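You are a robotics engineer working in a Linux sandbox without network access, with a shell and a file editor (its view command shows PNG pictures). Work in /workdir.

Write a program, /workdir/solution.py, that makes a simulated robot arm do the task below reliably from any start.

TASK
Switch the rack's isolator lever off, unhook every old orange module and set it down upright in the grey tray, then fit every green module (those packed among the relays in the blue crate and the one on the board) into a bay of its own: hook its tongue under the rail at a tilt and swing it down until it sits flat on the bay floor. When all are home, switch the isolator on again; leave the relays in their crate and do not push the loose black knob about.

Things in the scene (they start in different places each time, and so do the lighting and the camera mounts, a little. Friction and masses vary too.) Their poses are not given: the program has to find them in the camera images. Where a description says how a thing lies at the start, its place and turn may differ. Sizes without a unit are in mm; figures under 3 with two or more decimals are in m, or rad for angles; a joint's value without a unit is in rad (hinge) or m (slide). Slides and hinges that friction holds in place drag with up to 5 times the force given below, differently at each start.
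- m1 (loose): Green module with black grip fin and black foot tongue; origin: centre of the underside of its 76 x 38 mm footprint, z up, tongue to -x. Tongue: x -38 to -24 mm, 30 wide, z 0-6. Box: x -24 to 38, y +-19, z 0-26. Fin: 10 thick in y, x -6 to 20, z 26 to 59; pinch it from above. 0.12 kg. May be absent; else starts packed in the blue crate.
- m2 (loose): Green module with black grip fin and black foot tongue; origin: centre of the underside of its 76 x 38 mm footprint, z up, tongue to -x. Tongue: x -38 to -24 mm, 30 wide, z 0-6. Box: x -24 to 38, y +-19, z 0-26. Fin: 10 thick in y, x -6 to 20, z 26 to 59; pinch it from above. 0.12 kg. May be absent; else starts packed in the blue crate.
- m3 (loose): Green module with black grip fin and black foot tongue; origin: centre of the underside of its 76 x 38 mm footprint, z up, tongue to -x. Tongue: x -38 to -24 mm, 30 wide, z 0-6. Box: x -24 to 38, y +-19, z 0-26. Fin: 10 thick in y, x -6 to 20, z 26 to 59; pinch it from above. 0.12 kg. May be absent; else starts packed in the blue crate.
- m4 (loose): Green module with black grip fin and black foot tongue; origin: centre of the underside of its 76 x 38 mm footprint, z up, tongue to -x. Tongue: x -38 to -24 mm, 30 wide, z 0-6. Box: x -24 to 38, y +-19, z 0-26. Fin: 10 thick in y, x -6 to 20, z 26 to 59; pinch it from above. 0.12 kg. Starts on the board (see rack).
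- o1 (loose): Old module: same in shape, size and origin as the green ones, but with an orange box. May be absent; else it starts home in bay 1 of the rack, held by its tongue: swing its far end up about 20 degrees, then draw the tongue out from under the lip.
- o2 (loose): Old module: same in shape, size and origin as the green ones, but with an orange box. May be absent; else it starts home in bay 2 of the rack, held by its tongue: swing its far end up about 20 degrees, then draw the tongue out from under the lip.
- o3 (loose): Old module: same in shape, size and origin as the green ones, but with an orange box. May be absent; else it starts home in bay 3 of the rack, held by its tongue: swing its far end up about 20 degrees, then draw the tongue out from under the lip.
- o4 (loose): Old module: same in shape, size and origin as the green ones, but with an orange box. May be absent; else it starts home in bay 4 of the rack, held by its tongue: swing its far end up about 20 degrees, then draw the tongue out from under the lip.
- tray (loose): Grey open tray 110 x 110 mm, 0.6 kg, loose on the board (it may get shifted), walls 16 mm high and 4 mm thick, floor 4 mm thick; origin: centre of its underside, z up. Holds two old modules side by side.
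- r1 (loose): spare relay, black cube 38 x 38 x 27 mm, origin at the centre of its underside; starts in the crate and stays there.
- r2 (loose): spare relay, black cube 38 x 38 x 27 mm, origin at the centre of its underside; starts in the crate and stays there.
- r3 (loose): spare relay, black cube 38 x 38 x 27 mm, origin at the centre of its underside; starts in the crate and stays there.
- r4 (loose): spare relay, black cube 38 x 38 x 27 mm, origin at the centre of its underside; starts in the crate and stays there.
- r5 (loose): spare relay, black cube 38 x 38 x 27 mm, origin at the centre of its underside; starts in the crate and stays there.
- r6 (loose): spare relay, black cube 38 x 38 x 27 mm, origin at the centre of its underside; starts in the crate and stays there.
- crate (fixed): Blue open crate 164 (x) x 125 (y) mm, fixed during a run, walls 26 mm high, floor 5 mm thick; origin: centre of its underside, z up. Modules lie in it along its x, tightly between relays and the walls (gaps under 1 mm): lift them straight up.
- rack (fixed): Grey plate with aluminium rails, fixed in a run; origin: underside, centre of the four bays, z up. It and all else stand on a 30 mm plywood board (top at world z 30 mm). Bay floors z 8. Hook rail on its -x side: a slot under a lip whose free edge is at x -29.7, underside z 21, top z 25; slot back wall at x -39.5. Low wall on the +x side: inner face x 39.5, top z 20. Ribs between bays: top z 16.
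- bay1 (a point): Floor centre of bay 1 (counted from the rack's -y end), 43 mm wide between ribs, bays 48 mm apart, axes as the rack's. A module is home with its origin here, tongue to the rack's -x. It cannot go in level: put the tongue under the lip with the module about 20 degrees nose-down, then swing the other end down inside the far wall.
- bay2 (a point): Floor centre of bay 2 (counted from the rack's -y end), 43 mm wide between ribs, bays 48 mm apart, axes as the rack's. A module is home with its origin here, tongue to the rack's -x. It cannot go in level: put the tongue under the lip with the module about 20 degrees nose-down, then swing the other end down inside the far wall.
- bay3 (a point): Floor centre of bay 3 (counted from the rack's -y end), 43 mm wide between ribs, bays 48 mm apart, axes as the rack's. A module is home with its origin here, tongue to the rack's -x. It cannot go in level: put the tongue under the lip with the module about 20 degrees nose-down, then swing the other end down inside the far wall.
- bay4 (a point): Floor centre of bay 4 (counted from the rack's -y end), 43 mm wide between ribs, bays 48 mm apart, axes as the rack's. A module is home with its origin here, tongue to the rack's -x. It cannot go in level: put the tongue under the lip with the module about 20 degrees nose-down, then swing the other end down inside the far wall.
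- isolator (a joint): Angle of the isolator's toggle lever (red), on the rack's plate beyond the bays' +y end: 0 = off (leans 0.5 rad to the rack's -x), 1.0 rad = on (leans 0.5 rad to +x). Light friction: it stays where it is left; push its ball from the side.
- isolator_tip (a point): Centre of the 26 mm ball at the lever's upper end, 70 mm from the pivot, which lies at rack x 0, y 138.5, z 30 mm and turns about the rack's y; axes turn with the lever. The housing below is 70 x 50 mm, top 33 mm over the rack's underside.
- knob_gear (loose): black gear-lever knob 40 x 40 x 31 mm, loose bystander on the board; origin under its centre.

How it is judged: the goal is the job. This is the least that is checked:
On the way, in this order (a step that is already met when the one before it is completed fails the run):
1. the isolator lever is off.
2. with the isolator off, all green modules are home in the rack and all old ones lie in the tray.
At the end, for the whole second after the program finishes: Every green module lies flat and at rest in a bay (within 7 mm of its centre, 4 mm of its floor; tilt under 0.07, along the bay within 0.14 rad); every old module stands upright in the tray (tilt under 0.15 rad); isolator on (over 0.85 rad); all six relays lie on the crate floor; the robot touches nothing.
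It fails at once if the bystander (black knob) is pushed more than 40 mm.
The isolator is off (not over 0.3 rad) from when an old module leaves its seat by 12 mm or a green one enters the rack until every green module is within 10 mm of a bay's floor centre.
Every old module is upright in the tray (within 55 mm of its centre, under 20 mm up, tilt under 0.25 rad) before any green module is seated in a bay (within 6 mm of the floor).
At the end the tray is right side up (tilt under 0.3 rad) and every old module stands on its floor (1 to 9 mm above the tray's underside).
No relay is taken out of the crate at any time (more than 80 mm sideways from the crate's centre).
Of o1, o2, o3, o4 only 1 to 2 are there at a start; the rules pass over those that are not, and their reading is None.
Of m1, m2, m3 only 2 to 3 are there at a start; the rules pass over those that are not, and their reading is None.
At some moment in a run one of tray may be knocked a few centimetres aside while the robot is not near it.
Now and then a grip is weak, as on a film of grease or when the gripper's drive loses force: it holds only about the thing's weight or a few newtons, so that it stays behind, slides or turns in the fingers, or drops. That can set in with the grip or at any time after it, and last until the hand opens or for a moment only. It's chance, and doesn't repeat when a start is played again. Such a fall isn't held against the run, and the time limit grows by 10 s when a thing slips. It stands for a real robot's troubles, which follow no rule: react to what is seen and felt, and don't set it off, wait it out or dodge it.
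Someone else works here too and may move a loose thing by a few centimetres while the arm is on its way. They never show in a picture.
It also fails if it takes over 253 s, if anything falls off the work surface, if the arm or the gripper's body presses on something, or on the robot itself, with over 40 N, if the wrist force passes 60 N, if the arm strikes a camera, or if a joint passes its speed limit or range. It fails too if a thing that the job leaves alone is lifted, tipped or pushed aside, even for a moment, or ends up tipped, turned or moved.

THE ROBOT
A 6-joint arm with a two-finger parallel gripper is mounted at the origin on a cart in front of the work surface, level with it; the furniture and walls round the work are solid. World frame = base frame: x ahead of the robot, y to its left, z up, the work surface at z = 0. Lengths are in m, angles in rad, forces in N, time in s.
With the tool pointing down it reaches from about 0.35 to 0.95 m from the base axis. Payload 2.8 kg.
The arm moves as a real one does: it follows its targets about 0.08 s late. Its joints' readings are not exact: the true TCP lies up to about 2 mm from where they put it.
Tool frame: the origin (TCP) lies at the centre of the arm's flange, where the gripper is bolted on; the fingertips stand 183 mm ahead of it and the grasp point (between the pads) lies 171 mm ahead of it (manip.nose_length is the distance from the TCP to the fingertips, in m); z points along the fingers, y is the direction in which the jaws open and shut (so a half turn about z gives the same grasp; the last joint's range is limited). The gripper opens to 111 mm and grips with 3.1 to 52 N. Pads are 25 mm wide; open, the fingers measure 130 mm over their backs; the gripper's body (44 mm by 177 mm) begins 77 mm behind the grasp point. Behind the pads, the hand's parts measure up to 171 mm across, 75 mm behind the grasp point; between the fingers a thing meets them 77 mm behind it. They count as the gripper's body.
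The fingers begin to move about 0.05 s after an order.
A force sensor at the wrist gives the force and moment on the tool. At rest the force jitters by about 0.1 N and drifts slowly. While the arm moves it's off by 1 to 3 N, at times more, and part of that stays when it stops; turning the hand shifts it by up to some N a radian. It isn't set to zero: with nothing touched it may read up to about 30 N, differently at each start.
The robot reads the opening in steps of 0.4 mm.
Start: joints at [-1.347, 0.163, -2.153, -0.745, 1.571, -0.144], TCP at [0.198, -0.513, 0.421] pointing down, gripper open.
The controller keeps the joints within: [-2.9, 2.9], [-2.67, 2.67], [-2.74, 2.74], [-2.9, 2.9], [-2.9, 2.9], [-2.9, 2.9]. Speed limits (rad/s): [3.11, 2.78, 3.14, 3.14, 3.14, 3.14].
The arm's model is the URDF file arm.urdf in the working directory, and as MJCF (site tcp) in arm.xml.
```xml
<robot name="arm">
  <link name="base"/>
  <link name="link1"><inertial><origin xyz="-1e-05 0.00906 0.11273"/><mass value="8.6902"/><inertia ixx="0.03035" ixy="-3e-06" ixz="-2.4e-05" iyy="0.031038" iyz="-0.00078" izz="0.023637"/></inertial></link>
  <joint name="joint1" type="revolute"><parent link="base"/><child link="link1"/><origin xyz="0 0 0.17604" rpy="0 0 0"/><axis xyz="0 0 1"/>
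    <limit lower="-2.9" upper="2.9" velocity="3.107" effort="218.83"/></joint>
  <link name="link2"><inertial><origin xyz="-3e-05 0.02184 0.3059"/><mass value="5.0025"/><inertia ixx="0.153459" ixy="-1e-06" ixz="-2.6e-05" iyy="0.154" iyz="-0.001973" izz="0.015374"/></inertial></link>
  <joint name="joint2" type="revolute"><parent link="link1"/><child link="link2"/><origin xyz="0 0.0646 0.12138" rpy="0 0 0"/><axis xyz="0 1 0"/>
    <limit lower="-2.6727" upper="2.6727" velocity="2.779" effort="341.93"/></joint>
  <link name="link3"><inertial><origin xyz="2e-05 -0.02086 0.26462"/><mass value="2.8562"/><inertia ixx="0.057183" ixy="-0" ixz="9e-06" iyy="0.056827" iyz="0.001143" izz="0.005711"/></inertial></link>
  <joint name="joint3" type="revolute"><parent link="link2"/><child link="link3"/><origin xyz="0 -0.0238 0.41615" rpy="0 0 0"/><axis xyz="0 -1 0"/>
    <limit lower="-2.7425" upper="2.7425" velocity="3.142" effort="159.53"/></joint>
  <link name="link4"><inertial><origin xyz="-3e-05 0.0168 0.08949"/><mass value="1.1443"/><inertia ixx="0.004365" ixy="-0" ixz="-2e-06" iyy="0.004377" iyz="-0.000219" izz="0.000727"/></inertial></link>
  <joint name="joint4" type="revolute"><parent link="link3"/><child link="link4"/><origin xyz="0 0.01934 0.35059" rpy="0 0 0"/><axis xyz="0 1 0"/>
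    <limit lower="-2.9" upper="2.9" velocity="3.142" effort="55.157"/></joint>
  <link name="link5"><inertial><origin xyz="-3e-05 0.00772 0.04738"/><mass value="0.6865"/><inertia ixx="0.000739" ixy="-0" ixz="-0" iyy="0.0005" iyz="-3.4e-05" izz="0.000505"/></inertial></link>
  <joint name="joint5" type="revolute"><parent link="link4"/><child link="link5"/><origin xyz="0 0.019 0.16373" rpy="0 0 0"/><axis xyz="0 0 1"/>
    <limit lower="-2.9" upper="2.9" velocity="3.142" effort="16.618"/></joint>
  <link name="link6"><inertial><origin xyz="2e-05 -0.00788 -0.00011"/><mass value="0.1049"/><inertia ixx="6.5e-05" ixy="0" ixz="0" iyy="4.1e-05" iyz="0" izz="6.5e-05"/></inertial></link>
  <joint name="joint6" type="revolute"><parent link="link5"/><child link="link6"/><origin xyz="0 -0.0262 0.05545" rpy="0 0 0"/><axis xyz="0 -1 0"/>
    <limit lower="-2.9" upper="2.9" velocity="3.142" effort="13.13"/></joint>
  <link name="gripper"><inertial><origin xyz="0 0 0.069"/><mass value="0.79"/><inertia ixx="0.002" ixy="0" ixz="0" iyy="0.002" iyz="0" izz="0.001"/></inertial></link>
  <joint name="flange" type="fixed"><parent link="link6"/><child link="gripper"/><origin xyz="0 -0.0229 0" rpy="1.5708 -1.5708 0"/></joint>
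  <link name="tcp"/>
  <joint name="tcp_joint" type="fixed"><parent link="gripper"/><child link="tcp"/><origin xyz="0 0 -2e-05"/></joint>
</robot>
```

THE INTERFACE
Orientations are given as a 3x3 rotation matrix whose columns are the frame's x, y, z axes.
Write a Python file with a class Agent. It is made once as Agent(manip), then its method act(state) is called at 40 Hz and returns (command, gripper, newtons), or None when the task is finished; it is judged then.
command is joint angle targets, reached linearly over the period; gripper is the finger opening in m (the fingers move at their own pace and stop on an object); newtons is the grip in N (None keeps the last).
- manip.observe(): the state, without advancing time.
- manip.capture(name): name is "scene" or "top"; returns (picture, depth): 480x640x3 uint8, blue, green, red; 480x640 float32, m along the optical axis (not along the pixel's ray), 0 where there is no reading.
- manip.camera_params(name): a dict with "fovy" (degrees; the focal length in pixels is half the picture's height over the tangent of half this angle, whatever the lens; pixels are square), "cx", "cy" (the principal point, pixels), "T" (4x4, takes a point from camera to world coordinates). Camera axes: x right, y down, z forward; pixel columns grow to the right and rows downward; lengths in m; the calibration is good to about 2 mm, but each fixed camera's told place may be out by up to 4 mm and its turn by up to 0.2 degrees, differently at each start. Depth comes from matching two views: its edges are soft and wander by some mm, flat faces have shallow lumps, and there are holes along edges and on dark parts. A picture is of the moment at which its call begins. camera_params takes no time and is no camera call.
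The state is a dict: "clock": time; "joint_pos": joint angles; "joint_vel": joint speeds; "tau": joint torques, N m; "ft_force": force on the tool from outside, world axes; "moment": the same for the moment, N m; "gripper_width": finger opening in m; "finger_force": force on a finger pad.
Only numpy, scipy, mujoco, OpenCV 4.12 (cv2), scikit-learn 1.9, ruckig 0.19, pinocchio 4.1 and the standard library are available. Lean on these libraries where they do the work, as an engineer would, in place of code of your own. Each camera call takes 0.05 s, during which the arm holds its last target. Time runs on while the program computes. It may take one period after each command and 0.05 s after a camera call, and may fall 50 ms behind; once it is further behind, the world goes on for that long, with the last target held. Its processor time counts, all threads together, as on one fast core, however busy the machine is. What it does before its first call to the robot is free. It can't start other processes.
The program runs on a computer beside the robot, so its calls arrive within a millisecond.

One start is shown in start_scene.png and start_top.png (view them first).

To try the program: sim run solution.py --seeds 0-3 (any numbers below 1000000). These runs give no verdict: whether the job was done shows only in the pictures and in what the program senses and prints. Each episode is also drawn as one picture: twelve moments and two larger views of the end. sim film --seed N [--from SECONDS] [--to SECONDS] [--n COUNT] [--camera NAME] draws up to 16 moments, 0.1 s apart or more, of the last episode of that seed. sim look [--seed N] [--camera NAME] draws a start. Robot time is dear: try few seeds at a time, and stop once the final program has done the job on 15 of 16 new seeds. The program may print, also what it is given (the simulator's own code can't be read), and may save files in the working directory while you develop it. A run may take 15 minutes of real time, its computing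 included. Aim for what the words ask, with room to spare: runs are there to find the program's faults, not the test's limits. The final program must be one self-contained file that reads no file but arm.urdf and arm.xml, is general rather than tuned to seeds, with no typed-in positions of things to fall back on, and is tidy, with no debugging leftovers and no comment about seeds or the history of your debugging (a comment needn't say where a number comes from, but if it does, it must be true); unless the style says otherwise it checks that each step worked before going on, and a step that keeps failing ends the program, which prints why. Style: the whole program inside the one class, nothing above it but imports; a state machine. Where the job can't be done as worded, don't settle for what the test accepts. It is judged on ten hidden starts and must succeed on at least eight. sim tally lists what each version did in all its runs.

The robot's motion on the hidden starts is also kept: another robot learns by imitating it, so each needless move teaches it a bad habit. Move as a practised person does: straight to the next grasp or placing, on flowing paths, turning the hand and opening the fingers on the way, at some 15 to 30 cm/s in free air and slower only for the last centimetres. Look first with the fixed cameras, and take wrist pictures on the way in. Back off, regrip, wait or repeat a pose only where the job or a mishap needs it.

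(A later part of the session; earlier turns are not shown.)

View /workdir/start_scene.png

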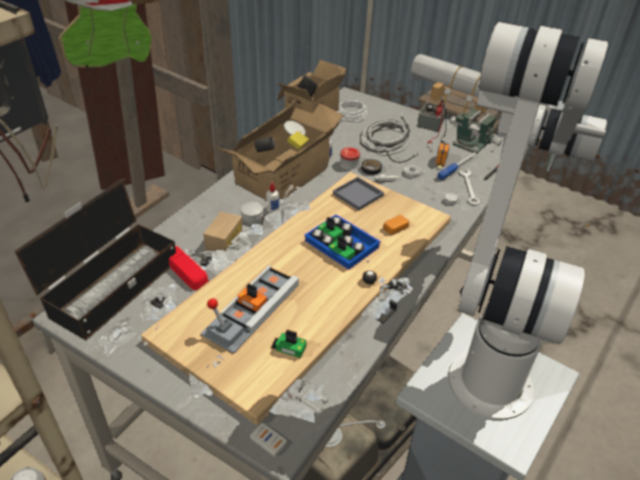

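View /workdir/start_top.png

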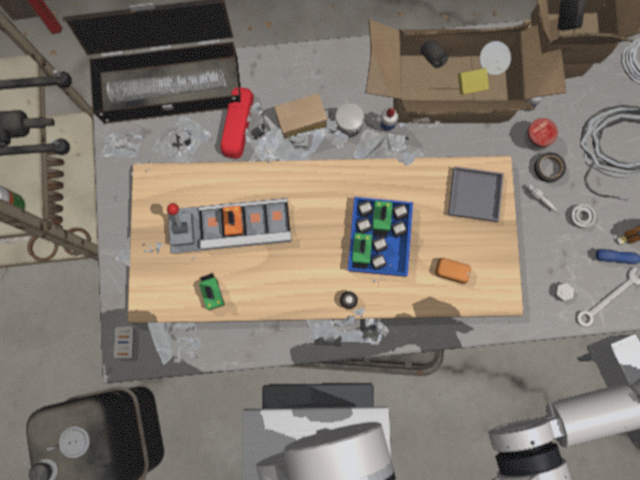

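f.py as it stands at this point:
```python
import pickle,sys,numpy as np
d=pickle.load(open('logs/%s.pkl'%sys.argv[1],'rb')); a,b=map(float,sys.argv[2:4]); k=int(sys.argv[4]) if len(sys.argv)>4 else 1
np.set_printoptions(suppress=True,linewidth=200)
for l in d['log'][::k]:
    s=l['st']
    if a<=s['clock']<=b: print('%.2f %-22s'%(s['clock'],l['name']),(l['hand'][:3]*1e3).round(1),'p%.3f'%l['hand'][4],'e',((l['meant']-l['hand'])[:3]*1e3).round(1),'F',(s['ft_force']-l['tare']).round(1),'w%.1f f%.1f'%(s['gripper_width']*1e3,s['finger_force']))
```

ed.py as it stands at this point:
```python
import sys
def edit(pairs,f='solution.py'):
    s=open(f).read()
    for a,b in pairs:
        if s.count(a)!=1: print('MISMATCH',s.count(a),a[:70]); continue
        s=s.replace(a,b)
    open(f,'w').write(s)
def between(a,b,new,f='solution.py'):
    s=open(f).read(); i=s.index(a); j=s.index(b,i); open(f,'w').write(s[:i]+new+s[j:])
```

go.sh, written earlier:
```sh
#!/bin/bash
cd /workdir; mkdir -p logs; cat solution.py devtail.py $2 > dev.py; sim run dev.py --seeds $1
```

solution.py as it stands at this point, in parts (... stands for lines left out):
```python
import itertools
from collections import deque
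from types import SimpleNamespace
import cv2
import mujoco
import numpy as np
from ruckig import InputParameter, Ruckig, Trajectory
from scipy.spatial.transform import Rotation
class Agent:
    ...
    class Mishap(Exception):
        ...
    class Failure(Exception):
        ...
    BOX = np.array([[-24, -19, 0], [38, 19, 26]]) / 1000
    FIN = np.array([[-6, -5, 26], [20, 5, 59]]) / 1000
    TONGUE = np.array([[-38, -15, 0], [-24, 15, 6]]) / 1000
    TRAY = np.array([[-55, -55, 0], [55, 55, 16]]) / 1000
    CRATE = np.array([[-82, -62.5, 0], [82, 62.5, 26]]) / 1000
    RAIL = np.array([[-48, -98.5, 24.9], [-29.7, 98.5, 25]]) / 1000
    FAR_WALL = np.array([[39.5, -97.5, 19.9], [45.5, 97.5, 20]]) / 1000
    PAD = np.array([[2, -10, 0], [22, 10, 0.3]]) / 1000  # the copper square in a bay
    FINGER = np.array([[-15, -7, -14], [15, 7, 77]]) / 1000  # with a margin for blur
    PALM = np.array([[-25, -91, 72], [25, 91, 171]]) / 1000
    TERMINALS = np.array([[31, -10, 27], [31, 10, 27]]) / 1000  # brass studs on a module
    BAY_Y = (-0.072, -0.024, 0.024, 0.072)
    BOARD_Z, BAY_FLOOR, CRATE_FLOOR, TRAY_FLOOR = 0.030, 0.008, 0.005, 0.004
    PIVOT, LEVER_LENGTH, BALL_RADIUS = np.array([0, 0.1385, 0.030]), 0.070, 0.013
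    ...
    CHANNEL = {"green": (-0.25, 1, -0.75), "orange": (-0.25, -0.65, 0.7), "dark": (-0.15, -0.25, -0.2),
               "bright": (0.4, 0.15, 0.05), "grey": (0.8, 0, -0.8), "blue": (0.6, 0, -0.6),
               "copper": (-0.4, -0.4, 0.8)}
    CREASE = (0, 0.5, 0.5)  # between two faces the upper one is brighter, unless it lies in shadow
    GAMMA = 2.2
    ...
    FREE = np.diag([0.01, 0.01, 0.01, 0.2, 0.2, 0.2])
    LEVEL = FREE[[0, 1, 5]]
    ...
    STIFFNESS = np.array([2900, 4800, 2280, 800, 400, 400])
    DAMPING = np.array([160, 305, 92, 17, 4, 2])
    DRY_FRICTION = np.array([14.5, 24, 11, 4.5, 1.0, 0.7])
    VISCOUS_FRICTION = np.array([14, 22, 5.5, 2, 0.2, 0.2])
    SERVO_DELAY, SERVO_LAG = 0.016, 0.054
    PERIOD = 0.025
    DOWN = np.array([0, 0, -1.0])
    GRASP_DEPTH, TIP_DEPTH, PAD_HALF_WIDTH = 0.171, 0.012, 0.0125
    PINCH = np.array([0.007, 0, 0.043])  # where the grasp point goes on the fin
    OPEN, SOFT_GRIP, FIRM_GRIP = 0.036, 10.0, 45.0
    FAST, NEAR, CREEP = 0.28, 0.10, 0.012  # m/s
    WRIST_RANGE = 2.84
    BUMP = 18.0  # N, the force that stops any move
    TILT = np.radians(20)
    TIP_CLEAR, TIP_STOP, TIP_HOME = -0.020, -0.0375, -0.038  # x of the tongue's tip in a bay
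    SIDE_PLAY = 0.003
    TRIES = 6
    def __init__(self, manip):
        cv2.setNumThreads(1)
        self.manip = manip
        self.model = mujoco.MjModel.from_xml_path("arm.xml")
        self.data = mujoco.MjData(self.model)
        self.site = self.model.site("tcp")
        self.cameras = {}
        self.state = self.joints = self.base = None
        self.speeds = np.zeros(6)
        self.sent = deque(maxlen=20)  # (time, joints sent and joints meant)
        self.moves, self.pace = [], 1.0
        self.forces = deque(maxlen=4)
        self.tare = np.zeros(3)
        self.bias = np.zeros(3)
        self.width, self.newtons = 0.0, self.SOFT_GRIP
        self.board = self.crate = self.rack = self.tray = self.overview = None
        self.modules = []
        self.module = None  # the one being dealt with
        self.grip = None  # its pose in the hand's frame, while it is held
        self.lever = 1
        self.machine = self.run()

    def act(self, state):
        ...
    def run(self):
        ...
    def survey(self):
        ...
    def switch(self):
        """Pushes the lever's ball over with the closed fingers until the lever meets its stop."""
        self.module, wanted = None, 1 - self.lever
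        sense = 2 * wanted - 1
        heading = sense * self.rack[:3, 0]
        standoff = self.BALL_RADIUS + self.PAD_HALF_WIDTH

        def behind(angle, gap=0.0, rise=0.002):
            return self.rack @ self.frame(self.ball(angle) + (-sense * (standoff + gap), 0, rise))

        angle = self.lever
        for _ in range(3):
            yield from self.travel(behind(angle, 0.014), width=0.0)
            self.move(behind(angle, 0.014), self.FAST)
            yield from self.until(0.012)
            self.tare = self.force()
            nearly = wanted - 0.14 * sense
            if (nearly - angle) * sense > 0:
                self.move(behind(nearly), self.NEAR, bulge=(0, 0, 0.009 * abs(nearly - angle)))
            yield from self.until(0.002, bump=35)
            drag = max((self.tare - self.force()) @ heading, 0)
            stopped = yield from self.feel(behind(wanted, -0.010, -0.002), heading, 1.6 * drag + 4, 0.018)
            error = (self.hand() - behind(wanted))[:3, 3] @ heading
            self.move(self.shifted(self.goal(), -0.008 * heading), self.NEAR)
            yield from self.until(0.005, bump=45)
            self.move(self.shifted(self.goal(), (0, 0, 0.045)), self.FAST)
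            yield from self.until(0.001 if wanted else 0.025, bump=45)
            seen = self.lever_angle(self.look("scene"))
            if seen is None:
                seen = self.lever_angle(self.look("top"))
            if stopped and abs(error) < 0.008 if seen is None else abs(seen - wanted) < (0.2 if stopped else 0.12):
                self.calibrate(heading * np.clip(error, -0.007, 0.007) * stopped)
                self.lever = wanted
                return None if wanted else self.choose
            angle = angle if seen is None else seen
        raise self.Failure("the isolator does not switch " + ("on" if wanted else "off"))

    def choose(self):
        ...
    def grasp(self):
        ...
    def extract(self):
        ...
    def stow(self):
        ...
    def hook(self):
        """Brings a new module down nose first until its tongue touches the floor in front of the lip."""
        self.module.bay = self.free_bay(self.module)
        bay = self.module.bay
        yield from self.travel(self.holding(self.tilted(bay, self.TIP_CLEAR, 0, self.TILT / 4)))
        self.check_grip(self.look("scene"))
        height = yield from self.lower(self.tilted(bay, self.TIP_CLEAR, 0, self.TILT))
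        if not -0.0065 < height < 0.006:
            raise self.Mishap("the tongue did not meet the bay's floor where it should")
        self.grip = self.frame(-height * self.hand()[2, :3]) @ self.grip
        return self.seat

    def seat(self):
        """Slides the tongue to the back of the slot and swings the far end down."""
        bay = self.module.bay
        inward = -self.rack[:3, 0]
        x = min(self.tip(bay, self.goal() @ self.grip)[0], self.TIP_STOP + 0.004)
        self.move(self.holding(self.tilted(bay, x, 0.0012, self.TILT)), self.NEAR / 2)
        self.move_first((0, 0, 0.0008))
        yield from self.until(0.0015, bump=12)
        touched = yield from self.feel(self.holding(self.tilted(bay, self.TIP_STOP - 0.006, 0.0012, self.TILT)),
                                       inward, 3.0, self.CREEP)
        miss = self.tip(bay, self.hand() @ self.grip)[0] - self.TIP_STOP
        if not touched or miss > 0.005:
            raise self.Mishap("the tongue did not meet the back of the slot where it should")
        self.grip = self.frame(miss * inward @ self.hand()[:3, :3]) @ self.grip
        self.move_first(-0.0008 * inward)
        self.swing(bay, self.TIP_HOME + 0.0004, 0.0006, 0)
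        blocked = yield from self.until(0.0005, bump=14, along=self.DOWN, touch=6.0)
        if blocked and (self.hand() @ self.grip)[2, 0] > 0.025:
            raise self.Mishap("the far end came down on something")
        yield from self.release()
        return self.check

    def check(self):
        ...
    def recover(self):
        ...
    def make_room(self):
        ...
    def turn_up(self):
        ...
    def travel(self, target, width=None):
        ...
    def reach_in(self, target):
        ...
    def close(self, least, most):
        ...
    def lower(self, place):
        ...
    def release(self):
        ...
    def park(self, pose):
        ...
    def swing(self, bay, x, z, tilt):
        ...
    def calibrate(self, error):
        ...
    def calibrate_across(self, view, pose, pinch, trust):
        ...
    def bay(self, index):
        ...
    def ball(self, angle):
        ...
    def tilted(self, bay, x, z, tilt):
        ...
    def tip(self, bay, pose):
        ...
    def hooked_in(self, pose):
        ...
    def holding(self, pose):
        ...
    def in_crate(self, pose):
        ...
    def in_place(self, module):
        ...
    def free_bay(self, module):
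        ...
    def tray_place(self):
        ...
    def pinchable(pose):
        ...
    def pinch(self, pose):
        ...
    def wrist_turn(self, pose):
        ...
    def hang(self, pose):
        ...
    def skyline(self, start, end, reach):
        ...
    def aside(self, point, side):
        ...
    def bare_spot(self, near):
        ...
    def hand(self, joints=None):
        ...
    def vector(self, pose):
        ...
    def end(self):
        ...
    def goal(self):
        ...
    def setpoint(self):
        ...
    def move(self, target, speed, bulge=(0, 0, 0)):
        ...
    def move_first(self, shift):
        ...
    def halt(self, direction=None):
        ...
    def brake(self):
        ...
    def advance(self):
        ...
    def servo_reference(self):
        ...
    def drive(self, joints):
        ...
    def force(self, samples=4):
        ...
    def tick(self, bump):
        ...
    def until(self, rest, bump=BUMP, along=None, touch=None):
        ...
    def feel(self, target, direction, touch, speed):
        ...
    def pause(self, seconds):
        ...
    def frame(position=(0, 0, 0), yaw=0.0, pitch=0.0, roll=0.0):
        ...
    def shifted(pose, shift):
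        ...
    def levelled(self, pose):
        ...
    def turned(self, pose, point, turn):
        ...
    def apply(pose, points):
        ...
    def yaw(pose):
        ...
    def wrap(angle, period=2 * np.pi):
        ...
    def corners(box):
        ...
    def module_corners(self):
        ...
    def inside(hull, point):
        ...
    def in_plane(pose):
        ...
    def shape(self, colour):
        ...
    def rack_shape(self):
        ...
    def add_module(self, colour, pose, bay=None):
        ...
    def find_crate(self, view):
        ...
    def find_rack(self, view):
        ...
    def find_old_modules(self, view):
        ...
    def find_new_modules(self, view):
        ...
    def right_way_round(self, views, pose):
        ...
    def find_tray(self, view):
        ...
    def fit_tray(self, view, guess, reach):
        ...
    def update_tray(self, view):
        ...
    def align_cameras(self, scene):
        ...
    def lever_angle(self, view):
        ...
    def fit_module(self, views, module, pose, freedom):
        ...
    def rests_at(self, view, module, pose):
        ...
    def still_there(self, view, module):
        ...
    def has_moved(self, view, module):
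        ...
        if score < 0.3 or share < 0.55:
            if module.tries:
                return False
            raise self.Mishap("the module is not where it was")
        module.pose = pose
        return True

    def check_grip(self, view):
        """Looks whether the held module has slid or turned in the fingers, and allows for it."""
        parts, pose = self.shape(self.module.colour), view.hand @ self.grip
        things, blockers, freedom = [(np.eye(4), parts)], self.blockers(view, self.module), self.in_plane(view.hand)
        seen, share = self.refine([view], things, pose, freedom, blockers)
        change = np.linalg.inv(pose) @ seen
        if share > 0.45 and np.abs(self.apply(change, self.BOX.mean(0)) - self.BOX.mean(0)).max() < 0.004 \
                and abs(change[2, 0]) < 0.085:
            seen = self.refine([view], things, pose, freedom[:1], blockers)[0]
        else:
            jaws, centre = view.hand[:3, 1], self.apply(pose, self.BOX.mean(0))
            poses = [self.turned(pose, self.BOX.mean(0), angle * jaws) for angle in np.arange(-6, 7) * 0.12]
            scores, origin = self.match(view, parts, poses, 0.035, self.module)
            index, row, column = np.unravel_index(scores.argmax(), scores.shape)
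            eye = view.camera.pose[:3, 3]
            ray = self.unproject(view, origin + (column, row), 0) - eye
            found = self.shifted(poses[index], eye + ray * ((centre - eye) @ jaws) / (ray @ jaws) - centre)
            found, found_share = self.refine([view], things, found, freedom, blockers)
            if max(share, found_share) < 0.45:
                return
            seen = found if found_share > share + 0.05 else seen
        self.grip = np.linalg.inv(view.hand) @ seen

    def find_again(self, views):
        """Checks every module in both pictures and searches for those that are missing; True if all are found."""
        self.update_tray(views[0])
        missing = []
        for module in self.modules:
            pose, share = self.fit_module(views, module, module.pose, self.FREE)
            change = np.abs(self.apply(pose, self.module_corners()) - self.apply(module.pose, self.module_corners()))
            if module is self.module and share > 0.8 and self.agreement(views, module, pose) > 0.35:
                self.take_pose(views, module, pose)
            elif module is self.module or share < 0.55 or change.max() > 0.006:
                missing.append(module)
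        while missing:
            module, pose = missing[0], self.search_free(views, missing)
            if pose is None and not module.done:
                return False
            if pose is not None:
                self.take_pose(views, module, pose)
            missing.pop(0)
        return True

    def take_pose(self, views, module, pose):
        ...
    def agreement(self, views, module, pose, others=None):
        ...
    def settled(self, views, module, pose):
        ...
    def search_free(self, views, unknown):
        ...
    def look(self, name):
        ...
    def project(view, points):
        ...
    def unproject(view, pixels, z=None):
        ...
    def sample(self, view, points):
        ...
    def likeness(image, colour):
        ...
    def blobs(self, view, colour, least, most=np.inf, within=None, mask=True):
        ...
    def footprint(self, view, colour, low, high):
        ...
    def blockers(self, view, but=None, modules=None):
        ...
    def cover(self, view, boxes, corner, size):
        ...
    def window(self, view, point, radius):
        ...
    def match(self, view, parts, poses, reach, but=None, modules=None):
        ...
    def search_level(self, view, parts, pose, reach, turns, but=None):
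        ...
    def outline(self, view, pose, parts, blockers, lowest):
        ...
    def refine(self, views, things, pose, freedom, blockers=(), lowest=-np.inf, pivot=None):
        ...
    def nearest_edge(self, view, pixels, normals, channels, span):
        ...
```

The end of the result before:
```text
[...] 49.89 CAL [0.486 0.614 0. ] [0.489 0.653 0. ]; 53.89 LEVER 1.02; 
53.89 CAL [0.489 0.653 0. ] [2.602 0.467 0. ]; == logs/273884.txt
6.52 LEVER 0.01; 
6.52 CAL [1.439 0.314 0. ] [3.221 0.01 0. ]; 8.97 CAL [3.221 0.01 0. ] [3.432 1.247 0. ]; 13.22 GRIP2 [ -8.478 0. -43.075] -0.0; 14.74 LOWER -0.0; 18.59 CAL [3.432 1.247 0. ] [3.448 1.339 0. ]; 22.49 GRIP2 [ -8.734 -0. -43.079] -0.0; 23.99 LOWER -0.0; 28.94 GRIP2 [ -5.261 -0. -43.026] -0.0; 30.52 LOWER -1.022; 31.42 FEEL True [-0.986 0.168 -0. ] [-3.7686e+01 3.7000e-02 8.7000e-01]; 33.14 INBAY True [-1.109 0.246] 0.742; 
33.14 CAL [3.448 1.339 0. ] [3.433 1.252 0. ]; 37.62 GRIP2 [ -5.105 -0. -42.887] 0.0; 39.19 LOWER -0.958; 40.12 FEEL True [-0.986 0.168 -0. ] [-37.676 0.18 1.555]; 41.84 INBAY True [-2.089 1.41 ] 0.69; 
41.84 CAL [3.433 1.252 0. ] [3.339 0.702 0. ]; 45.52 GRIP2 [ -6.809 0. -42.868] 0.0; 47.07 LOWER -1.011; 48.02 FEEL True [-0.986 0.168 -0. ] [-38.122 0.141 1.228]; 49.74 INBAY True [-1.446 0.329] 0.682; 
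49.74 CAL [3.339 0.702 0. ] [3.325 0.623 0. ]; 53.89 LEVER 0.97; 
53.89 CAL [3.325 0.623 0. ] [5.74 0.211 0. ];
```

```bash
cd /workdir; python f.py 256339 36.4 41.8 5; echo;python f.py 256339 56.3 61.5 5; echo; python f.py 273927 42.4 47.6 5; grep -A8 -E '^(57.86|44.17|38.25) LOOK' logs/256339.txt logs/273927.txt -h; grep -h LOOK logs/256339.txt logs/273927.txt | grep -E 'hook|recover'; python f.py 273884 4.5 6.2 3
```

```text
36.42 hook/travel            [ 599.3 -169.    80.1] p0.000 e [ 0.  -0.2 -0.3] F [ 0.4 -0.  -1.5] w9.7 f45.0
36.55 hook/travel            [ 599.2 -168.9   90.3] p0.001 e [ 0.2 -0.3 -0.4] F [ 0.1 -0.5 -1.6] w9.7 f45.0
36.67 hook/travel            [ 599.2 -168.9  109.5] p0.002 e [ 0.3 -0.4  0.8] F [-0.2 -0.9 -0.8] w9.7 f45.0
36.80 hook/travel            [ 598.8 -168.6  132.1] p0.003 e [ 0.6 -0.3  1.3] F [-0.  -0.4 -0.3] w9.7 f45.0
36.92 hook/travel            [ 597.9 -163.2  149.6] p-0.001 e [ 0.1  0.3 -0. ] F [-1.3 -0.3  0.2] w9.7 f45.0
37.05 hook/travel            [ 594.  -145.6  155.5] p-0.005 e [ 0.3 -0.5 -0.4] F [-0.8 -1.5  0.6] w9.7 f45.0
37.17 hook/travel            [ 588.3 -117.6  156.4] p-0.013 e [-0.1 -0.4 -0.6] F [ 0.2  0.1 -0.3] w9.7 f45.0
37.30 hook/travel            [580.7 -84.6 155.7] p-0.020 e [ 0.2 -0.   0.1] F [ 0.1 -1.1 -0.2] w9.7 f45.0
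37.42 hook/travel            [573.1 -50.4 155.7] p-0.028 e [ 0.3 -0.1  0.1] F [ 0.6 -1.7 -0.9] w9.7 f45.0
37.55 hook/travel            [565.7 -16.1 155.9] p-0.036 e [ 0.2 -0.3 -0.1] F [ 0.1  0.4 -0.7] w9.7 f45.0
37.67 hook/travel            [558.1  18.  155.9] p-0.044 e [ 0.3 -0.2 -0.1] F [-0.2  0.2  0.6] w9.7 f45.0
37.80 hook/travel            [550.5  52.1 155.9] p-0.053 e [ 0.3 -0.1 -0.1] F [ 1.3 -1.6  0.2] w9.7 f45.0
37.92 hook/travel            [542.8  86.3 155.5] p-0.060 e [ 0.4 -0.1  0.3] F [ 0.1  1.1 -1.7] w9.7 f40.5
38.05 hook/travel            [535.3 120.4 155.7] p-0.068 e [ 0.4 -0.1  0.2] F [-1.3  0.4 -0.5] w9.7 f40.5
38.17 hook/travel            [528.3 153.2 156.1] p-0.077 e [ 0.1  0.1 -0.3] F [-0.8  0.6 -0. ] w9.7 f40.5
38.35 hook/lower/lower       [521.5 183.  155.8] p-0.084 e [ 0.5 -1.1 -0. ] F [-0.6 -0.3 -0.7] w9.7 f40.5
38.48 hook/lower/lower       [519.9 191.8 154.3] p-0.094 e [-0.7  1.   0.3] F [0.5 0.4 0.1] w9.7 f40.5
38.60 hook/lower/lower       [516.3 196.8 146.6] p-0.134 e [ 0.2 -0.4  0.8] F [ 1.2  0.3 -0.6] w9.7 f40.5
38.73 hook/lower/lower       [513.2 197.6 135.2] p-0.218 e [-0.5 -0.5 -1.4] F [ 0.8 -0.3  0.2] w9.7 f40.5
38.85 hook/lower/lower       [509.6 197.7 123.7] p-0.301 e [-1.  -0.3 -3.2] F [-0.3  0.9  0.2] w9.7 f40.5
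38.98 hook/lower/lower       [506.4 197.6 114.4] p-0.342 e [-0.4 -0.3 -1.4] F [-1.1 -0.3 -1.1] w9.7 f40.5
39.10 hook/lower/lower       [504.8 197.2 105.6] p-0.344 e [0.7 0.2 2.5] F [-0.9  0.9 -0.9] w9.7 f40.5
39.23 hook/lower/lower       [505.6 197.1 102.2] p-0.349 e [-0.2  0.3  0.4] F [ 0.  -0.2 -0.5] w9.7 f40.5
39.35 hook/lower/lower/feel/feel [506.3 197.3  99.8] p-0.352 e [-0.9  0.1 -0.9] F [ 0.2 -0.  -0.2] w9.7 f40.5
39.48 hook/lower/lower/feel/feel [505.8 197.1  96.8] p-0.350 e [-0.4  0.2  0.2] F [0.1 0.4 0. ] w9.7 f40.5
39.60 hook/lower/lower/feel/feel [505.8 197.1  95.3] p-0.350 e [-0.4  0.2  0.2] F [-0.5  0.1 -0.3] w9.7 f40.5
39.73 hook/lower/lower/feel/feel [505.9 197.2  94. ] p-0.350 e [-0.5  0.2 -0. ] F [-0.2 -0.1 -0.6] w9.7 f40.5
39.85 hook/lower/lower/feel/feel [506.  197.2  92.6] p-0.351 e [-0.6  0.2 -0.1] F [ 0.2 -0.1  1.1] w9.7 f40.5
39.98 hook/lower/lower/feel/feel [505.9 197.2  91.1] p-0.350 e [-0.6  0.2 -0.1] F [ 0.2 -0.1  0.6] w9.7 f40.5
40.10 hook/lower/lower/feel/feel [505.9 197.2  89.6] p-0.350 e [-0.6  0.2 -0.1] F [0.1 0.1 0.8] w9.7 f40.5
40.23 hook/lower/lower/feel/feel [505.9 197.2  88.1] p-0.350 e [-0.6  0.2 -0.1] F [-0.2  0.   0.9] w9.7 f40.5
40.35 seat                   [505.8 197.1  87.7] p-0.351 e [-0.5  0.2  0.6] F [ 0.2 -0.1  0.7] w9.7 f40.5
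40.48 seat                   [503.1 197.6  87.9] p-0.347 e [ 0.7 -0.1  0.7] F [-0.1 -0.1 -0.9] w9.7 f40.5
40.60 seat                   [498.7 197.7  88.4] p-0.348 e [ 0.7 -0.   0.4] F [0.5 0.5 0.4] w9.7 f40.5
40.73 seat/feel/feel         [494.  197.9  88.9] p-0.349 e [0.5 0.  0.1] F [ 0.9 -0.6  0.4] w9.7 f40.5
40.85 seat/feel/feel         [491.7 198.1  89.1] p-0.350 e [ 0.2 -0.1 -0.1] F [ 2.4 -0.4  2.2] w9.7 f40.5
40.98 seat/feel/feel         [490.1 198.2  89.1] p-0.350 e [ 0.2 -0.2 -0.1] F [ 2.5 -1.1  2.3] w9.7 f40.5
41.10 seat/feel/feel         [488.6 198.3  89.1] p-0.350 e [ 0.2 -0.1 -0.1] F [ 2.1 -0.1  1.9] w9.7 f40.5
41.23 seat/feel/feel         [487.1 198.4  89.1] p-0.350 e [ 0.2 -0.2 -0.1] F [ 2.6 -0.9  2.5] w9.7 f40.5
41.35 seat/feel/feel         [485.6 198.5  89.1] p-0.350 e [ 0.2 -0.2 -0.1] F [ 2.3 -0.1  2.2] w9.7 f40.5
41.48 seat/feel/feel         [484.1 198.5  89.1] p-0.350 e [ 0.3 -0.2 -0.1] F [ 2.1 -0.1  1.7] w9.7 f40.5
41.60 seat/feel/feel         [482.6 198.6  89.1] p-0.350 e [ 0.3 -0.2 -0.1] F [ 1.9 -0.1  2.1] w9.7 f40.5
41.73 recover/release        [482.  198.6  89.1] p-0.349 e [ 0.  -0.1 -0. ] F [2.  0.5 2.4] w9.7 f40.5

56.31 hook/travel            [537.4 -29.   85.4] p0.000 e [ 0.1 -0.3 -0.5] F [ 1.  -0.8 -0.9] w9.7 f45.0
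56.43 hook/travel            [536.5 -28.9 104.3] p0.003 e [ 1.  -0.5  1.3] F [ 1.   1.4 -1.4] w9.7 f45.0
56.56 hook/travel            [536.5 -28.8 128.1] p0.004 e [ 1.  -0.4  1.8] F [ 0.9 -0.8 -0.1] w9.7 f26.8
56.68 hook/travel            [536.6 -25.  147.1] p0.001 e [0.7 0.1 0.7] F [ 1.  -0.9  0.7] w9.7 f20.5
56.81 hook/travel            [537.2 -10.3 155.9] p-0.008 e [-0.6  0.3 -1.2] F [ 1.  -1.  -0.3] w9.7 f20.5
56.93 hook/travel            [535.2  16.4 155.4] p-0.011 e [0.3 0.2 0.4] F [ 0.6 -0.4 -0.4] w9.7 f20.5
57.06 hook/travel            [534.2  49.5 155.9] p-0.021 e [-0.   0.7 -0.1] F [ 0.1 -1.3 -1.1] w9.7 f20.5
57.18 hook/travel            [532.   84.7 155.5] p-0.030 e [0.6 0.3 0.3] F [-0.7 -0.2 -1.5] w9.7 f20.5
57.31 hook/travel            [530.5 119.7 155.5] p-0.039 e [0.6 0.3 0.3] F [ 0.   1.1 -1. ] w9.7 f20.5
57.43 hook/travel            [529.1 154.6 155.6] p-0.049 e [0.5 0.3 0.2] F [-1.8 -0.6 -2.4] w9.7 f20.5
57.56 hook/travel            [527.6 189.5 155.6] p-0.058 e [0.5 0.4 0.2] F [ 2.8 -0.8 -0.9] w9.7 f20.5
57.68 hook/travel            [526.1 224.4 155.7] p-0.068 e [0.4 0.4 0.1] F [-0.   0.5 -1.4] w9.7 f20.5
57.81 hook/travel            [524.7 256.4 155.7] p-0.077 e [0.4 0.6 0.1] F [-0.   0.6 -2.3] w9.7 f20.5
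57.98 hook/lower/lower       [523.6 281.7 155.1] p-0.083 e [ 0.3 -0.2  0.7] F [ 0.9 -0.3 -1. ] w9.7 f20.5
58.11 hook/lower/lower       [523.1 289.8 153.1] p-0.097 e [-0.2  0.6  0.7] F [ 0.9  0.2 -1. ] w9.7 f20.5
58.23 hook/lower/lower       [520.4 293.1 144.5] p-0.149 e [ 0.  -0.5  0.5] F [ 0.2 -0.2 -0.6] w9.7 f20.5
58.36 hook/lower/lower       [517.  293.4 132.2] p-0.234 e [-0.6 -0.3 -1.3] F [ 0.7 -0.4 -0.6] w9.7 f20.5
58.48 hook/lower/lower       [513.4 293.5 121.1] p-0.311 e [-0.9 -0.2 -2.5] F [-0.5  0.1 -0.9] w9.7 f45.0
58.61 hook/lower/lower       [510.8 293.5 112.3] p-0.343 e [-0.3 -0.2 -0.3] F [-0.6  0.2 -0.8] w9.7 f45.0
58.73 hook/lower/lower       [509.9 293.1 105.1] p-0.346 e [0.2 0.2 2. ] F [-0.4 -1.  -0.2] w9.7 f45.0
58.86 hook/lower/lower/feel/feel [510.5 292.9 101.7] p-0.350 e [-0.4  0.3 -0. ] F [-0.6 -1.  -0.6] w9.7 f45.0
58.98 hook/lower/lower/feel/feel [510.9 293.1  99.1] p-0.351 e [-0.8  0.1 -0.6] F [-0.7 -0.5 -0.3] w9.7 f45.0
59.11 hook/lower/lower/feel/feel [510.4 292.9  96.3] p-0.349 e [-0.3  0.3  0.4] F [-0.  -0.5 -0.5] w9.7 f45.0
59.23 hook/lower/lower/feel/feel [510.6 293.   95. ] p-0.350 e [-0.5  0.2  0.2] F [-0.5 -0.  -0.7] w9.7 f45.0
59.36 hook/lower/lower/feel/feel [510.6 293.   93.6] p-0.350 e [-0.5  0.2  0.1] F [-0.6 -0.1 -0.4] w9.7 f45.0
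59.48 seat                   [510.8 293.1  93.2] p-0.351 e [-0.8  0.1  0.2] F [ 1.  -0.2  2.8] w9.7 f45.0
59.61 seat                   [508.8 293.6  93.9] p-0.350 e [ 0.3 -0.3  0. ] F [-0.2  0.  -0.6] w9.7 f45.0
59.73 seat                   [504.6 293.6  94.5] p-0.349 e [ 0.5 -0.1 -0.3] F [-0.1 -0.5 -0.5] w9.7 f45.0
59.86 seat/feel/feel         [499.7 293.7  94.6] p-0.350 e [ 0.4 -0.  -0.3] F [-0.1  0.2 -1. ] w9.7 f45.0
59.98 seat/feel/feel         [496.5 294.   94.3] p-0.349 e [ 0.6 -0.1  0.1] F [ 0.3  0.1 -0.5] w9.7 f45.0
60.11 seat/feel/feel         [494.7 294.1  94.1] p-0.348 e [ 0.7 -0.2  0.2] F [ 0.3  0.5 -0.3] w9.7 f45.0
60.23 seat                   [494.6 293.6  94.5] p-0.350 e [ 0.4  0.3 -0.1] F [ 1.6 -1.2 -0. ] w9.7 f45.0
60.36 seat                   [495.4 294.3  94.3] p-0.344 e [ 0.1 -0.4 -0.1] F [ 0.2 -0.2 -0.5] w9.7 f45.0
60.48 seat                   [497. 294.  94.] p-0.325 e [-0.4 -0.1 -0.5] F [-0.2 -0.1 -0.1] w9.7 f45.0
60.61 seat                   [498.2 293.9  91.8] p-0.285 e [ 0.4 -0.1  0.5] F [ 0.  -0.3 -0.3] w9.7 f45.0
60.73 seat                   [500.4 293.8  90.3] p-0.242 e [ 0.3 -0.1  0.4] F [-0.3 -0.7 -1.1] w9.7 f45.0
60.86 seat                   [502.7 293.7  89.1] p-0.199 e [ 0.1 -0.1 -0.2] F [-0.6 -0.1  0.5] w9.7 f45.0
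60.98 seat                   [504.8 293.6  87.4] p-0.154 e [ 0.2 -0.1 -0.2] F [-0.1 -0.3 -0.8] w9.7 f45.0
61.11 seat                   [506.7 293.5  85.5] p-0.110 e [ 0.2 -0.1 -0.2] F [ 0.3 -0.1 -0.1] w9.7 f45.0
61.23 seat                   [508.6 293.4  83.5] p-0.066 e [ 0.2 -0.1 -0.1] F [-0.4 -0.9 -0.2] w9.7 f45.0
61.36 recover/release        [510.6 293.6  82.3] p-0.029 e [-0.3 -0.3 -0.7] F [-0.7 -1.   7.5] w9.7 f45.0
61.48 recover                [508.8 293.   82. ] p-0.015 e [1.  0.3 0.9] F [-0.2  0.2  0.1] w17.3 f0.0

42.42 grasp/close            [431.6  54.1  74.3] p-0.001 e [-0.5 -0.1 -0.2] F [-0.8  0.3  0.2] w31.0 f0.0
42.55 grasp/close            [431.1  54.1  73. ] p0.000 e [-0.1 -0.2  0.1] F [-0.1  0.2  0.5] w16.6 f0.0
42.67 grasp/close            [431.1  54.1  73. ] p0.000 e [-0.1 -0.2  0. ] F [-0.   0.2  0.8] w9.7 f45.0
42.80 hook/travel            [431.3  54.1  73.3] p-0.000 e [-0.2 -0.2 -0.2] F [-0.2  0.8 -1.8] w9.7 f45.0
42.92 hook/travel            [431.7  54.1  78.4] p-0.001 e [-0.6 -0.1 -1. ] F [-0.8  0.3 -2.1] w9.7 f45.0
43.05 hook/travel            [430.6  54.2  91.9] p0.000 e [ 0.6 -0.2  0.3] F [-0.5  0.5 -1.2] w9.7 f45.0
43.17 hook/travel            [429.9  54.2 113.3] p0.002 e [ 1.4 -0.3  2.2] F [ 1.9 -0.3 -1.3] w9.7 f45.0
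43.30 hook/travel            [430.8  54.6 136.2] p0.002 e [ 1.3 -0.2  2. ] F [ 0.1 -0.7 -0.4] w9.7 f45.0
43.42 hook/travel            [438.1  57.9 151. ] p-0.003 e [0.9 0.3 0.6] F [-1.1 -1.  -0.9] w9.7 f45.0
43.55 hook/travel            [455.5  67.1 155.5] p-0.011 e [ 0.7  0.5 -0.2] F [ 0.7  0.3 -1.4] w9.7 f45.0
43.67 hook/travel            [482.6  81.4 157. ] p-0.025 e [ 0.4  0.8 -1.2] F [-0.9  1.1 -3.4] w9.7 f45.0
43.80 hook/travel            [512.5  98.  156.1] p-0.037 e [ 0.7  0.7 -0.3] F [1.  1.2 0.9] w9.7 f45.0
43.92 hook/travel            [543.  114.9 155.5] p-0.050 e [0.8 0.6 0.3] F [ 0.3 -0.6 -2.3] w9.7 f45.0
44.05 hook/travel            [573.5 131.5 155.6] p-0.064 e [0.8 0.7 0.2] F [-0.7  1.2 -2.6] w9.7 f45.0
44.17 hook/lower/lower       [599.7 145.8 156. ] p-0.076 e [ 0.6  0.6 -0.2] F [ 1.4  1.7 -2.5] w9.7 f45.0
44.35 hook/lower/lower       [615.5 154.8 154.6] p-0.083 e [1.6 1.  0.8] F [-1.7  0.3  0.1] w9.7 f45.0
44.48 hook/lower/lower       [621.3 158.4 150.4] p-0.112 e [0.5 0.5 0.3] F [ 0.2 -0.   0.8] w9.7 f45.0
44.60 hook/lower/lower       [621.  159.2 138.1] p-0.180 e [-0.2  0.4 -0.2] F [-0.1  1.3  0. ] w9.7 f45.0
44.73 hook/lower/lower       [619.  159.4 124.8] p-0.266 e [-0.6  0.5 -2.3] F [ 0.1  0.1 -0.4] w9.7 f45.0
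44.85 hook/lower/lower       [617.  159.6 114.5] p-0.323 e [-0.6  0.5 -2.6] F [-0.4  0.4  0.3] w9.7 f45.0
44.98 hook/lower/lower       [615.6 159.7 106. ] p-0.335 e [0.  0.4 0.9] F [-0.2  0.4  0.1] w9.7 f45.0
45.10 hook/lower/lower       [615.3 159.5 100.2] p-0.336 e [0.3 0.6 1.4] F [-0.1  0.  -0. ] w9.7 f45.0
45.23 hook/lower/lower/feel/feel [616.4 159.8  97.7] p-0.340 e [-0.8  0.4 -0.8] F [ 0.3 -0.1  0.4] w9.7 f45.0
45.35 seat                   [616.1 159.9  95. ] p-0.340 e [-0.5  0.2 -0.4] F [ 0.7  0.3 11.9] w9.7 f45.0
45.48 seat                   [615.5 160.1  95.4] p-0.340 e [-0.3  0.1  0.5] F [ 0.2 -0.  -0.3] w9.7 f45.0
45.60 seat                   [611.9 160.9  96.1] p-0.337 e [ 0.6 -0.4 -0. ] F [ 0.5 -1.  -0.4] w9.7 f45.0
45.73 seat                   [607.2 161.2  96.7] p-0.339 e [ 0.3 -0.2 -0.4] F [0.6 0.1 0.1] w9.7 f45.0
45.85 seat/feel/feel         [603.  161.7  96.5] p-0.338 e [ 0.4 -0.3 -0.2] F [ 0.2 -0.2  0.5] w9.7 f45.0
45.98 seat/feel/feel         [601.  162.   96.2] p-0.338 e [ 0.6 -0.3  0.2] F [0.  0.2 0.3] w9.7 f45.0
46.10 seat/feel/feel         [599.6 162.2  96.5] p-0.338 e [ 0.4 -0.4 -0.1] F [0.2 0.3 0.6] w9.7 f45.0
46.23 seat/feel/feel         [598.  162.2  96.3] p-0.338 e [ 0.5 -0.2  0.1] F [0.4 0.1 0.3] w9.7 f45.0
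46.35 seat/feel/feel         [596.4 162.4  96.1] p-0.337 e [ 0.6 -0.3  0.3] F [-0.   0.1 -0.2] w9.7 f45.0
46.48 seat                   [596.1 162.5  96.7] p-0.339 e [ 0.4 -0.2 -0.3] F [ 1.8 -0.5  0.4] w9.7 f45.0
46.60 seat                   [597.  162.7  96.4] p-0.333 e [ 0.1 -0.6 -0.2] F [ 0.6  0.1 -0.1] w9.7 f45.0
46.73 seat                   [598.5 162.1  96. ] p-0.314 e [-0.3 -0.  -0.5] F [-0.1 -0.4  0.6] w9.7 f45.0
46.85 seat                   [599.9 162.   93.7] p-0.274 e [ 0.3 -0.1  0.4] F [-0.4  0.8  0.7] w9.7 f45.0
46.98 seat                   [602.2 161.8  92.3] p-0.231 e [ 0.3 -0.2  0.3] F [-0.5 -0.5 -0.1] w9.7 f45.0
47.10 seat                   [604.5 161.5  91. ] p-0.188 e [ 0.1 -0.2 -0.2] F [0.1 0.2 0.5] w9.7 f45.0
47.23 seat                   [606.6 161.3  89.2] p-0.143 e [ 0.2 -0.2 -0.2] F [-0.2  0.3  0.5] w9.7 f45.0
47.35 seat                   [608.6 161.1  87.2] p-0.099 e [ 0.2 -0.2 -0.2] F [ 0.4 -0.1  1.1] w9.7 f45.0
47.48 seat                   [610.6 160.8  85.1] p-0.055 e [ 0.2 -0.2 -0.2] F [ 0.2 -0.1  0.1] w9.7 f45.0
47.60 recover/release        [610.5 160.9  84.9] p-0.022 e [ 0.9 -0.2 -0.2] F [ 0.9 -0.2  2.5] w10.8 f0.0
38.25 LOOK 16 scene hook
38.25   refine check_grip d [-0.1 -0.   1.7] [ 0.    -0.037  0.   ] share 0.908
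38.25   refine check_grip d [-0.2  0.   0. ] [0. 0. 0.] share 0.92
38.25 GRIP2 [ -7.204   0.    -43.067] 0.0
40.25 FEEL True [ 0.  0. -1.] [-19.326  -0.128  -6.141]
40.25 LOWER -6.102
41.70 FEEL False [-0.999  0.049 -0.   ] [-43.385   0.081   1.223]
42.58 LOOK 17 scene recover
44.10 LOOK 18 top recover
--
57.86 LOOK 24 scene hook
57.86   refine check_grip d [-1.8  0.   2.4] [-0.  0. -0.] share 0.742
57.86   refine check_grip d [-0.3  0.   0. ] [ 0.  0. -0.] share 0.765
57.86 GRIP2 [ -7.222   0.    -43.059] -0.0
59.41 FEEL True [ 0.  0. -1.] [-19.326  -0.158  -0.785]
59.41 LOWER -0.755
60.16 FEEL True [-0.999  0.049 -0.   ] [-35.608  -0.132   1.176]
62.23 LOOK 25 scene recover
63.88 LOOK 26 top recover
--
44.17 LOOK 19 scene hook
44.17   refine check_grip d [-3.7  0.   4.6] [-0.    -0.011  0.   ] share 0.52
44.17   refine check_grip d [ 0.5  0.  -4.5] [-0.    -0.083  0.   ] share 0.475
44.17 GRIP2 [-10.568   0.    -38.443] 0.011
45.33 FEEL True [ 0.  0. -1.] [-19.469  -0.141   4.372]
45.33 LOWER 4.417
46.40 FEEL True [-0.994  0.108 -0.   ] [-39.646   0.192   1.202]
48.42 LOOK 20 scene recover
50.15 LOOK 21 top recover
28.95 LOOK 13 scene hook
38.25 LOOK 16 scene hook
42.58 LOOK 17 scene recover
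44.10 LOOK 18 top recover
44.10 LOOK 19 scene recover
49.53 LOOK 21 scene hook
57.86 LOOK 24 scene hook
62.23 LOOK 25 scene recover
63.88 LOOK 26 top recover
63.88 LOOK 27 scene recover
27.90 LOOK 13 scene hook
36.38 LOOK 16 scene hook
44.17 LOOK 19 scene hook
48.42 LOOK 20 scene recover
50.15 LOOK 21 top recover
50.15 LOOK 22 scene recover
4.54 switch                 [674.  321.8 126.5] p-0.002 e [-0.  -0.3 -1. ] F [0.3 0.9 0.9] w0.4 f0.0
4.62 switch                 [671.  322.6 126.7] p-0.002 e [-0.  -0.5 -0.9] F [0.4 0.7 0.8] w0.4 f0.0
4.69 switch                 [665.8 323.4 127.4] p-0.000 e [ 0.3 -0.4  0.1] F [ 0.6 -0.   0.8] w0.4 f0.0
4.77 switch                 [659.4 324.3 129.1] p0.000 e [ 0.4 -0.3  0.4] F [ 0.5 -0.6  1.6] w0.4 f0.0
4.84 switch                 [653.3 325.5 132.2] p-0.003 e [-0.7 -0.3 -0.8] F [ 6.4 -2.4  5.5] w0.4 f3.1
4.92 switch                 [647.2 326.6 134.9] p-0.006 e [-1.9 -0.1 -2.4] F [ 7.  -2.2  7.9] w0.4 f3.6
4.99 switch                 [640.4 327.9 136.5] p-0.008 e [-2.5 -0.1 -3.3] F [ 6.3 -1.7  7.7] w0.4 f3.4
5.07 switch                 [632.8 329.2 136.4] p-0.007 e [-2.2 -0.2 -3.3] F [4.8 0.1 6.2] w0.4 f2.8
5.14 switch                 [625.  330.6 135.1] p-0.006 e [-1.8 -0.3 -2.8] F [4.5 0.3 5.7] w0.4 f2.4
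5.22 switch                 [617.9 331.8 133.4] p-0.005 e [-1.4 -0.4 -2.4] F [ 4.6 -0.6  5. ] w0.4 f2.1
5.29 switch                 [611.9 332.7 131.4] p-0.004 e [-1.  -0.4 -1.8] F [ 3.4 -0.   5.4] w0.4 f2.0
5.37 switch/feel/feel       [608.  333.4 130. ] p-0.004 e [-0.8 -0.4 -1.6] F [2.4 0.  4.6] w0.4 f1.9
5.44 switch/feel/feel       [605.8 333.8 129.1] p-0.003 e [-0.7 -0.4 -1.3] F [ 2.8 -0.2  4.5] w0.4 f1.8
5.52 switch/feel/feel       [604.3 334.  128.1] p-0.003 e [-0.6 -0.4 -0.9] F [ 3.6 -0.1  4.3] w0.4 f1.8
5.59 switch/feel/feel       [603.1 334.2 127.7] p-0.003 e [-0.6 -0.4 -1. ] F [3.8 0.2 3.8] w0.4 f1.8
5.67 switch/feel/feel       [601.9 334.3 127.4] p-0.003 e [-0.6 -0.4 -1.2] F [3.7 0.1 3.5] w0.4 f1.9
5.74 switch/feel/feel       [600.8 334.6 126.7] p-0.003 e [-0.7 -0.4 -1.1] F [ 3.7 -0.5  5. ] w0.4 f1.7
5.82 switch/feel/feel       [599.5 334.7 125.9] p-0.003 e [-0.6 -0.4 -0.8] F [ 3.  -0.4  4.8] w0.4 f1.7
5.89 switch/feel/feel       [598.2 334.9 125.5] p-0.003 e [-0.6 -0.3 -0.9] F [ 3.7 -0.3  2.3] w0.4 f2.0
5.97 switch                 [597.4 335.1 125.4] p-0.004 e [-1.  -0.3 -1.4] F [12.2 -1.3 -0.1] w0.4 f6.1
6.04 switch                 [597.5 334.9 125. ] p-0.004 e [-0.8 -0.1 -1.3] F [ 4.9 -0.5  3.8] w0.4 f2.8
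6.12 switch                 [597.7 335.  125.1] p-0.003 e [-0.2 -0.3 -1.4] F [ 1.5 -0.7  3.1] w0.4 f1.2
6.19 switch                 [598.6 334.6 123.9] p0.000 e [ 0.2 -0.1 -0.3] F [-0.6  0.5  1.1] w0.4 f0.0
```

```bash
cd /workdir; python - <<'E'
from ed import *
between("    def check_grip","    def find_again",'''    def check_grip(self, view):
        """Looks whether the held module has slid or turned in the fingers, and allows for it."""
        parts, pose, middle = self.shape(self.module.colour), view.hand @ self.grip, self.BOX.mean(0)
        things, blockers, freedom = [(np.eye(4), parts)], self.blockers(view, self.module), self.in_plane(view.hand)
        seen, share = self.refine([view], things, pose, freedom, blockers)
        if share < 0.65:
            jaws, centre, eye = view.hand[:3, 1], self.apply(pose, middle), view.camera.pose[:3, 3]
            poses = [self.turned(pose, middle, angle * jaws) for angle in np.arange(-6, 7) * 0.12]
            scores, origin = self.match(view, parts, poses, 0.035, self.module)
            index, row, column = np.unravel_index(scores.argmax(), scores.shape)
            ray = self.unproject(view, origin + (column, row), 0) - eye
            found = self.shifted(poses[index], eye + ray * ((centre - eye) @ jaws) / (ray @ jaws) - centre)
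            found, found_share = self.refine([view], things, found, freedom, blockers)
            if found_share > share + 0.1:
                seen, share = found, found_share
        change = np.linalg.inv(pose) @ seen
        along, _, up = self.apply(change, middle) - middle
        if share < 0.55 or up > -0.004 and abs(along) < 0.007 and abs(change[2, 0]) < 0.085:
            seen, share = self.refine([view], things, pose, freedom[:1], blockers)
        if share > 0.45:
            self.grip = np.linalg.inv(view.hand) @ seen

''')
edit([("standoff = self.BALL_RADIUS + self.PAD_HALF_WIDTH","standoff = self.BALL_RADIUS + self.PAD_HALF_WIDTH - 0.001  # the contact gives a little"),
("        if blocked and (self.hand() @ self.grip)[2, 0] > 0.025:","        if blocked and (self.hand() @ self.grip)[2, 0] > (0.025 if self.landed_high else 0.11):"),
("        self.grip = self.frame(-height * self.hand()[2, :3]) @ self.grip\n","        self.grip = self.frame(-height * self.hand()[2, :3]) @ self.grip\n        self.landed_high = height > 0.0015\n"),
("        self.lever = 1\n","        self.landed_high = False  # its tongue stopped short of the bay's floor, perhaps because of a rib\n        self.lever = 1\n"),
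])
E
cat > drop.py <<'E'

Dev = Agent
class Agent(Dev):
    rng=None
    def act(s, st):
        r=super().act(st)
        if r is None: return r
        if s.rng is None:
            s.rng=np.random.default_rng(int(abs(s.manip.camera_params('top')['T'][0][3])*1e6)+SALT); s.plan={}; s.drop=0
            idx=[0]+list(s.rng.choice(np.arange(1,len(s.modules)),2,replace=False))
            for i in idx: s.plan[int(i)]=s.rng.uniform(.02,.95)
        if s.grip is not None and s.log[-1]['name'].endswith('/travel') and 'park' not in s.log[-1]['name']:
            i=[m is s.module for m in s.modules].index(True)
            if i in s.plan and s.moves and np.linalg.norm(s.moves[-1].delta[:2])>.03 and s.moves[-1].progress>s.plan[i]:
                del s.plan[i]; s.drop=7; print('%.1f forced drop of'%st['clock'],i,s.hand()[:3,3].round(3))
        if s.drop:
            s.drop-=1; return r[0],.013,r[2]
        return r
SALT=0
E
./go.sh 8-11 drop.py
```

```text
seed 8: stopped at 27.49 s: the force at the wrist passed 60 N (27.49 s, 6.79 s of it while the program computed)
  peaks (forces smoothed over 0.04 s; joint_speed as a share of its limit): {'wrist_N': 60.73, 'joint_speed': 0.47}; upsets: ['m4 was moved 16 mm at 7.5 s', 'tray knocked at 24.7 s']
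  printed:
    12.8 forced drop of 0 [ 0.568 -0.267  0.162]
    13.1 s, stow: the module slipped out of the fingers.
seed 9: ran (27.65 s, 4.15 s of it while the program computed)
  peaks (forces smoothed over 0.04 s; joint_speed as a share of its limit): {'wrist_N': 45.31, 'joint_speed': 0.45}; upsets: ['m4 was moved 22 mm at 2.7 s']
  printed:
    12.2 forced drop of 0 [ 0.59  -0.059  0.164]
    12.6 s, stow: the module slipped out of the fingers.
    21.1 s, grasp: the hand met something.
    22.8 s, grasp: the hand met something.
    24.4 s, grasp: the hand met something.
    26.0 s, grasp: the hand met something.
    27.6 s, grasp: the hand met something.
    Stopped: one orange module keeps failing: the hand met something.
    key 244010 done [np.False_, False, False, False, False] tries [6, 0, 0, 0, 0] lever 0 bias [-5.6 -1.   0. ]
seed 10: stopped at 46.33 s: the force at the wrist passed 60 N (46.33 s, 6.67 s of it while the program computed)
  peaks (forces smoothed over 0.04 s; joint_speed as a share of its limit): {'wrist_N': 67.07, 'joint_speed': 0.73}
  printed:
    12.7 forced drop of 0 [ 0.562 -0.235  0.162]
    13.0 s, stow: the module slipped out of the fingers.
    37.6 forced drop of 3 [0.491 0.065 0.148]
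    38.0 s, hook: the module slipped out of the fingers.
seed 11: ran (77.43 s, 5.83 s of it while the program computed)
  peaks (forces smoothed over 0.04 s; joint_speed as a share of its limit): {'wrist_N': 18.27, 'joint_speed': 0.72}; upsets: ['tray knocked at 27.2 s']
  printed:
    11.5 forced drop of 0 [0.588 0.03  0.133]
    11.8 s, stow: the module slipped out of the fingers.
    36.9 forced drop of 2 [0.542 0.064 0.156]
    37.2 s, hook: the module slipped out of the fingers.
    43.9 s, hook: the module slipped out of the fingers.
    56.6 s, hook: the module slipped out of the fingers.
    59.5 forced drop of 1 [0.417 0.214 0.155]
    59.9 s, hook: the module slipped out of the fingers.
    key 249683 done [np.True_, True, True, True] tries [1, 2, 2, 0] lever 1 bias [6.8 1.  0. ]
seed 8 drawn, picture: /workdir/pics/film_30_8.png
seed 9 drawn, picture: /workdir/pics/film_30_9.png
seed 10 drawn, picture: /workdir/pics/film_30_10.png
seed 11 drawn, picture: /workdir/pics/film_30_11.png
4 run
```

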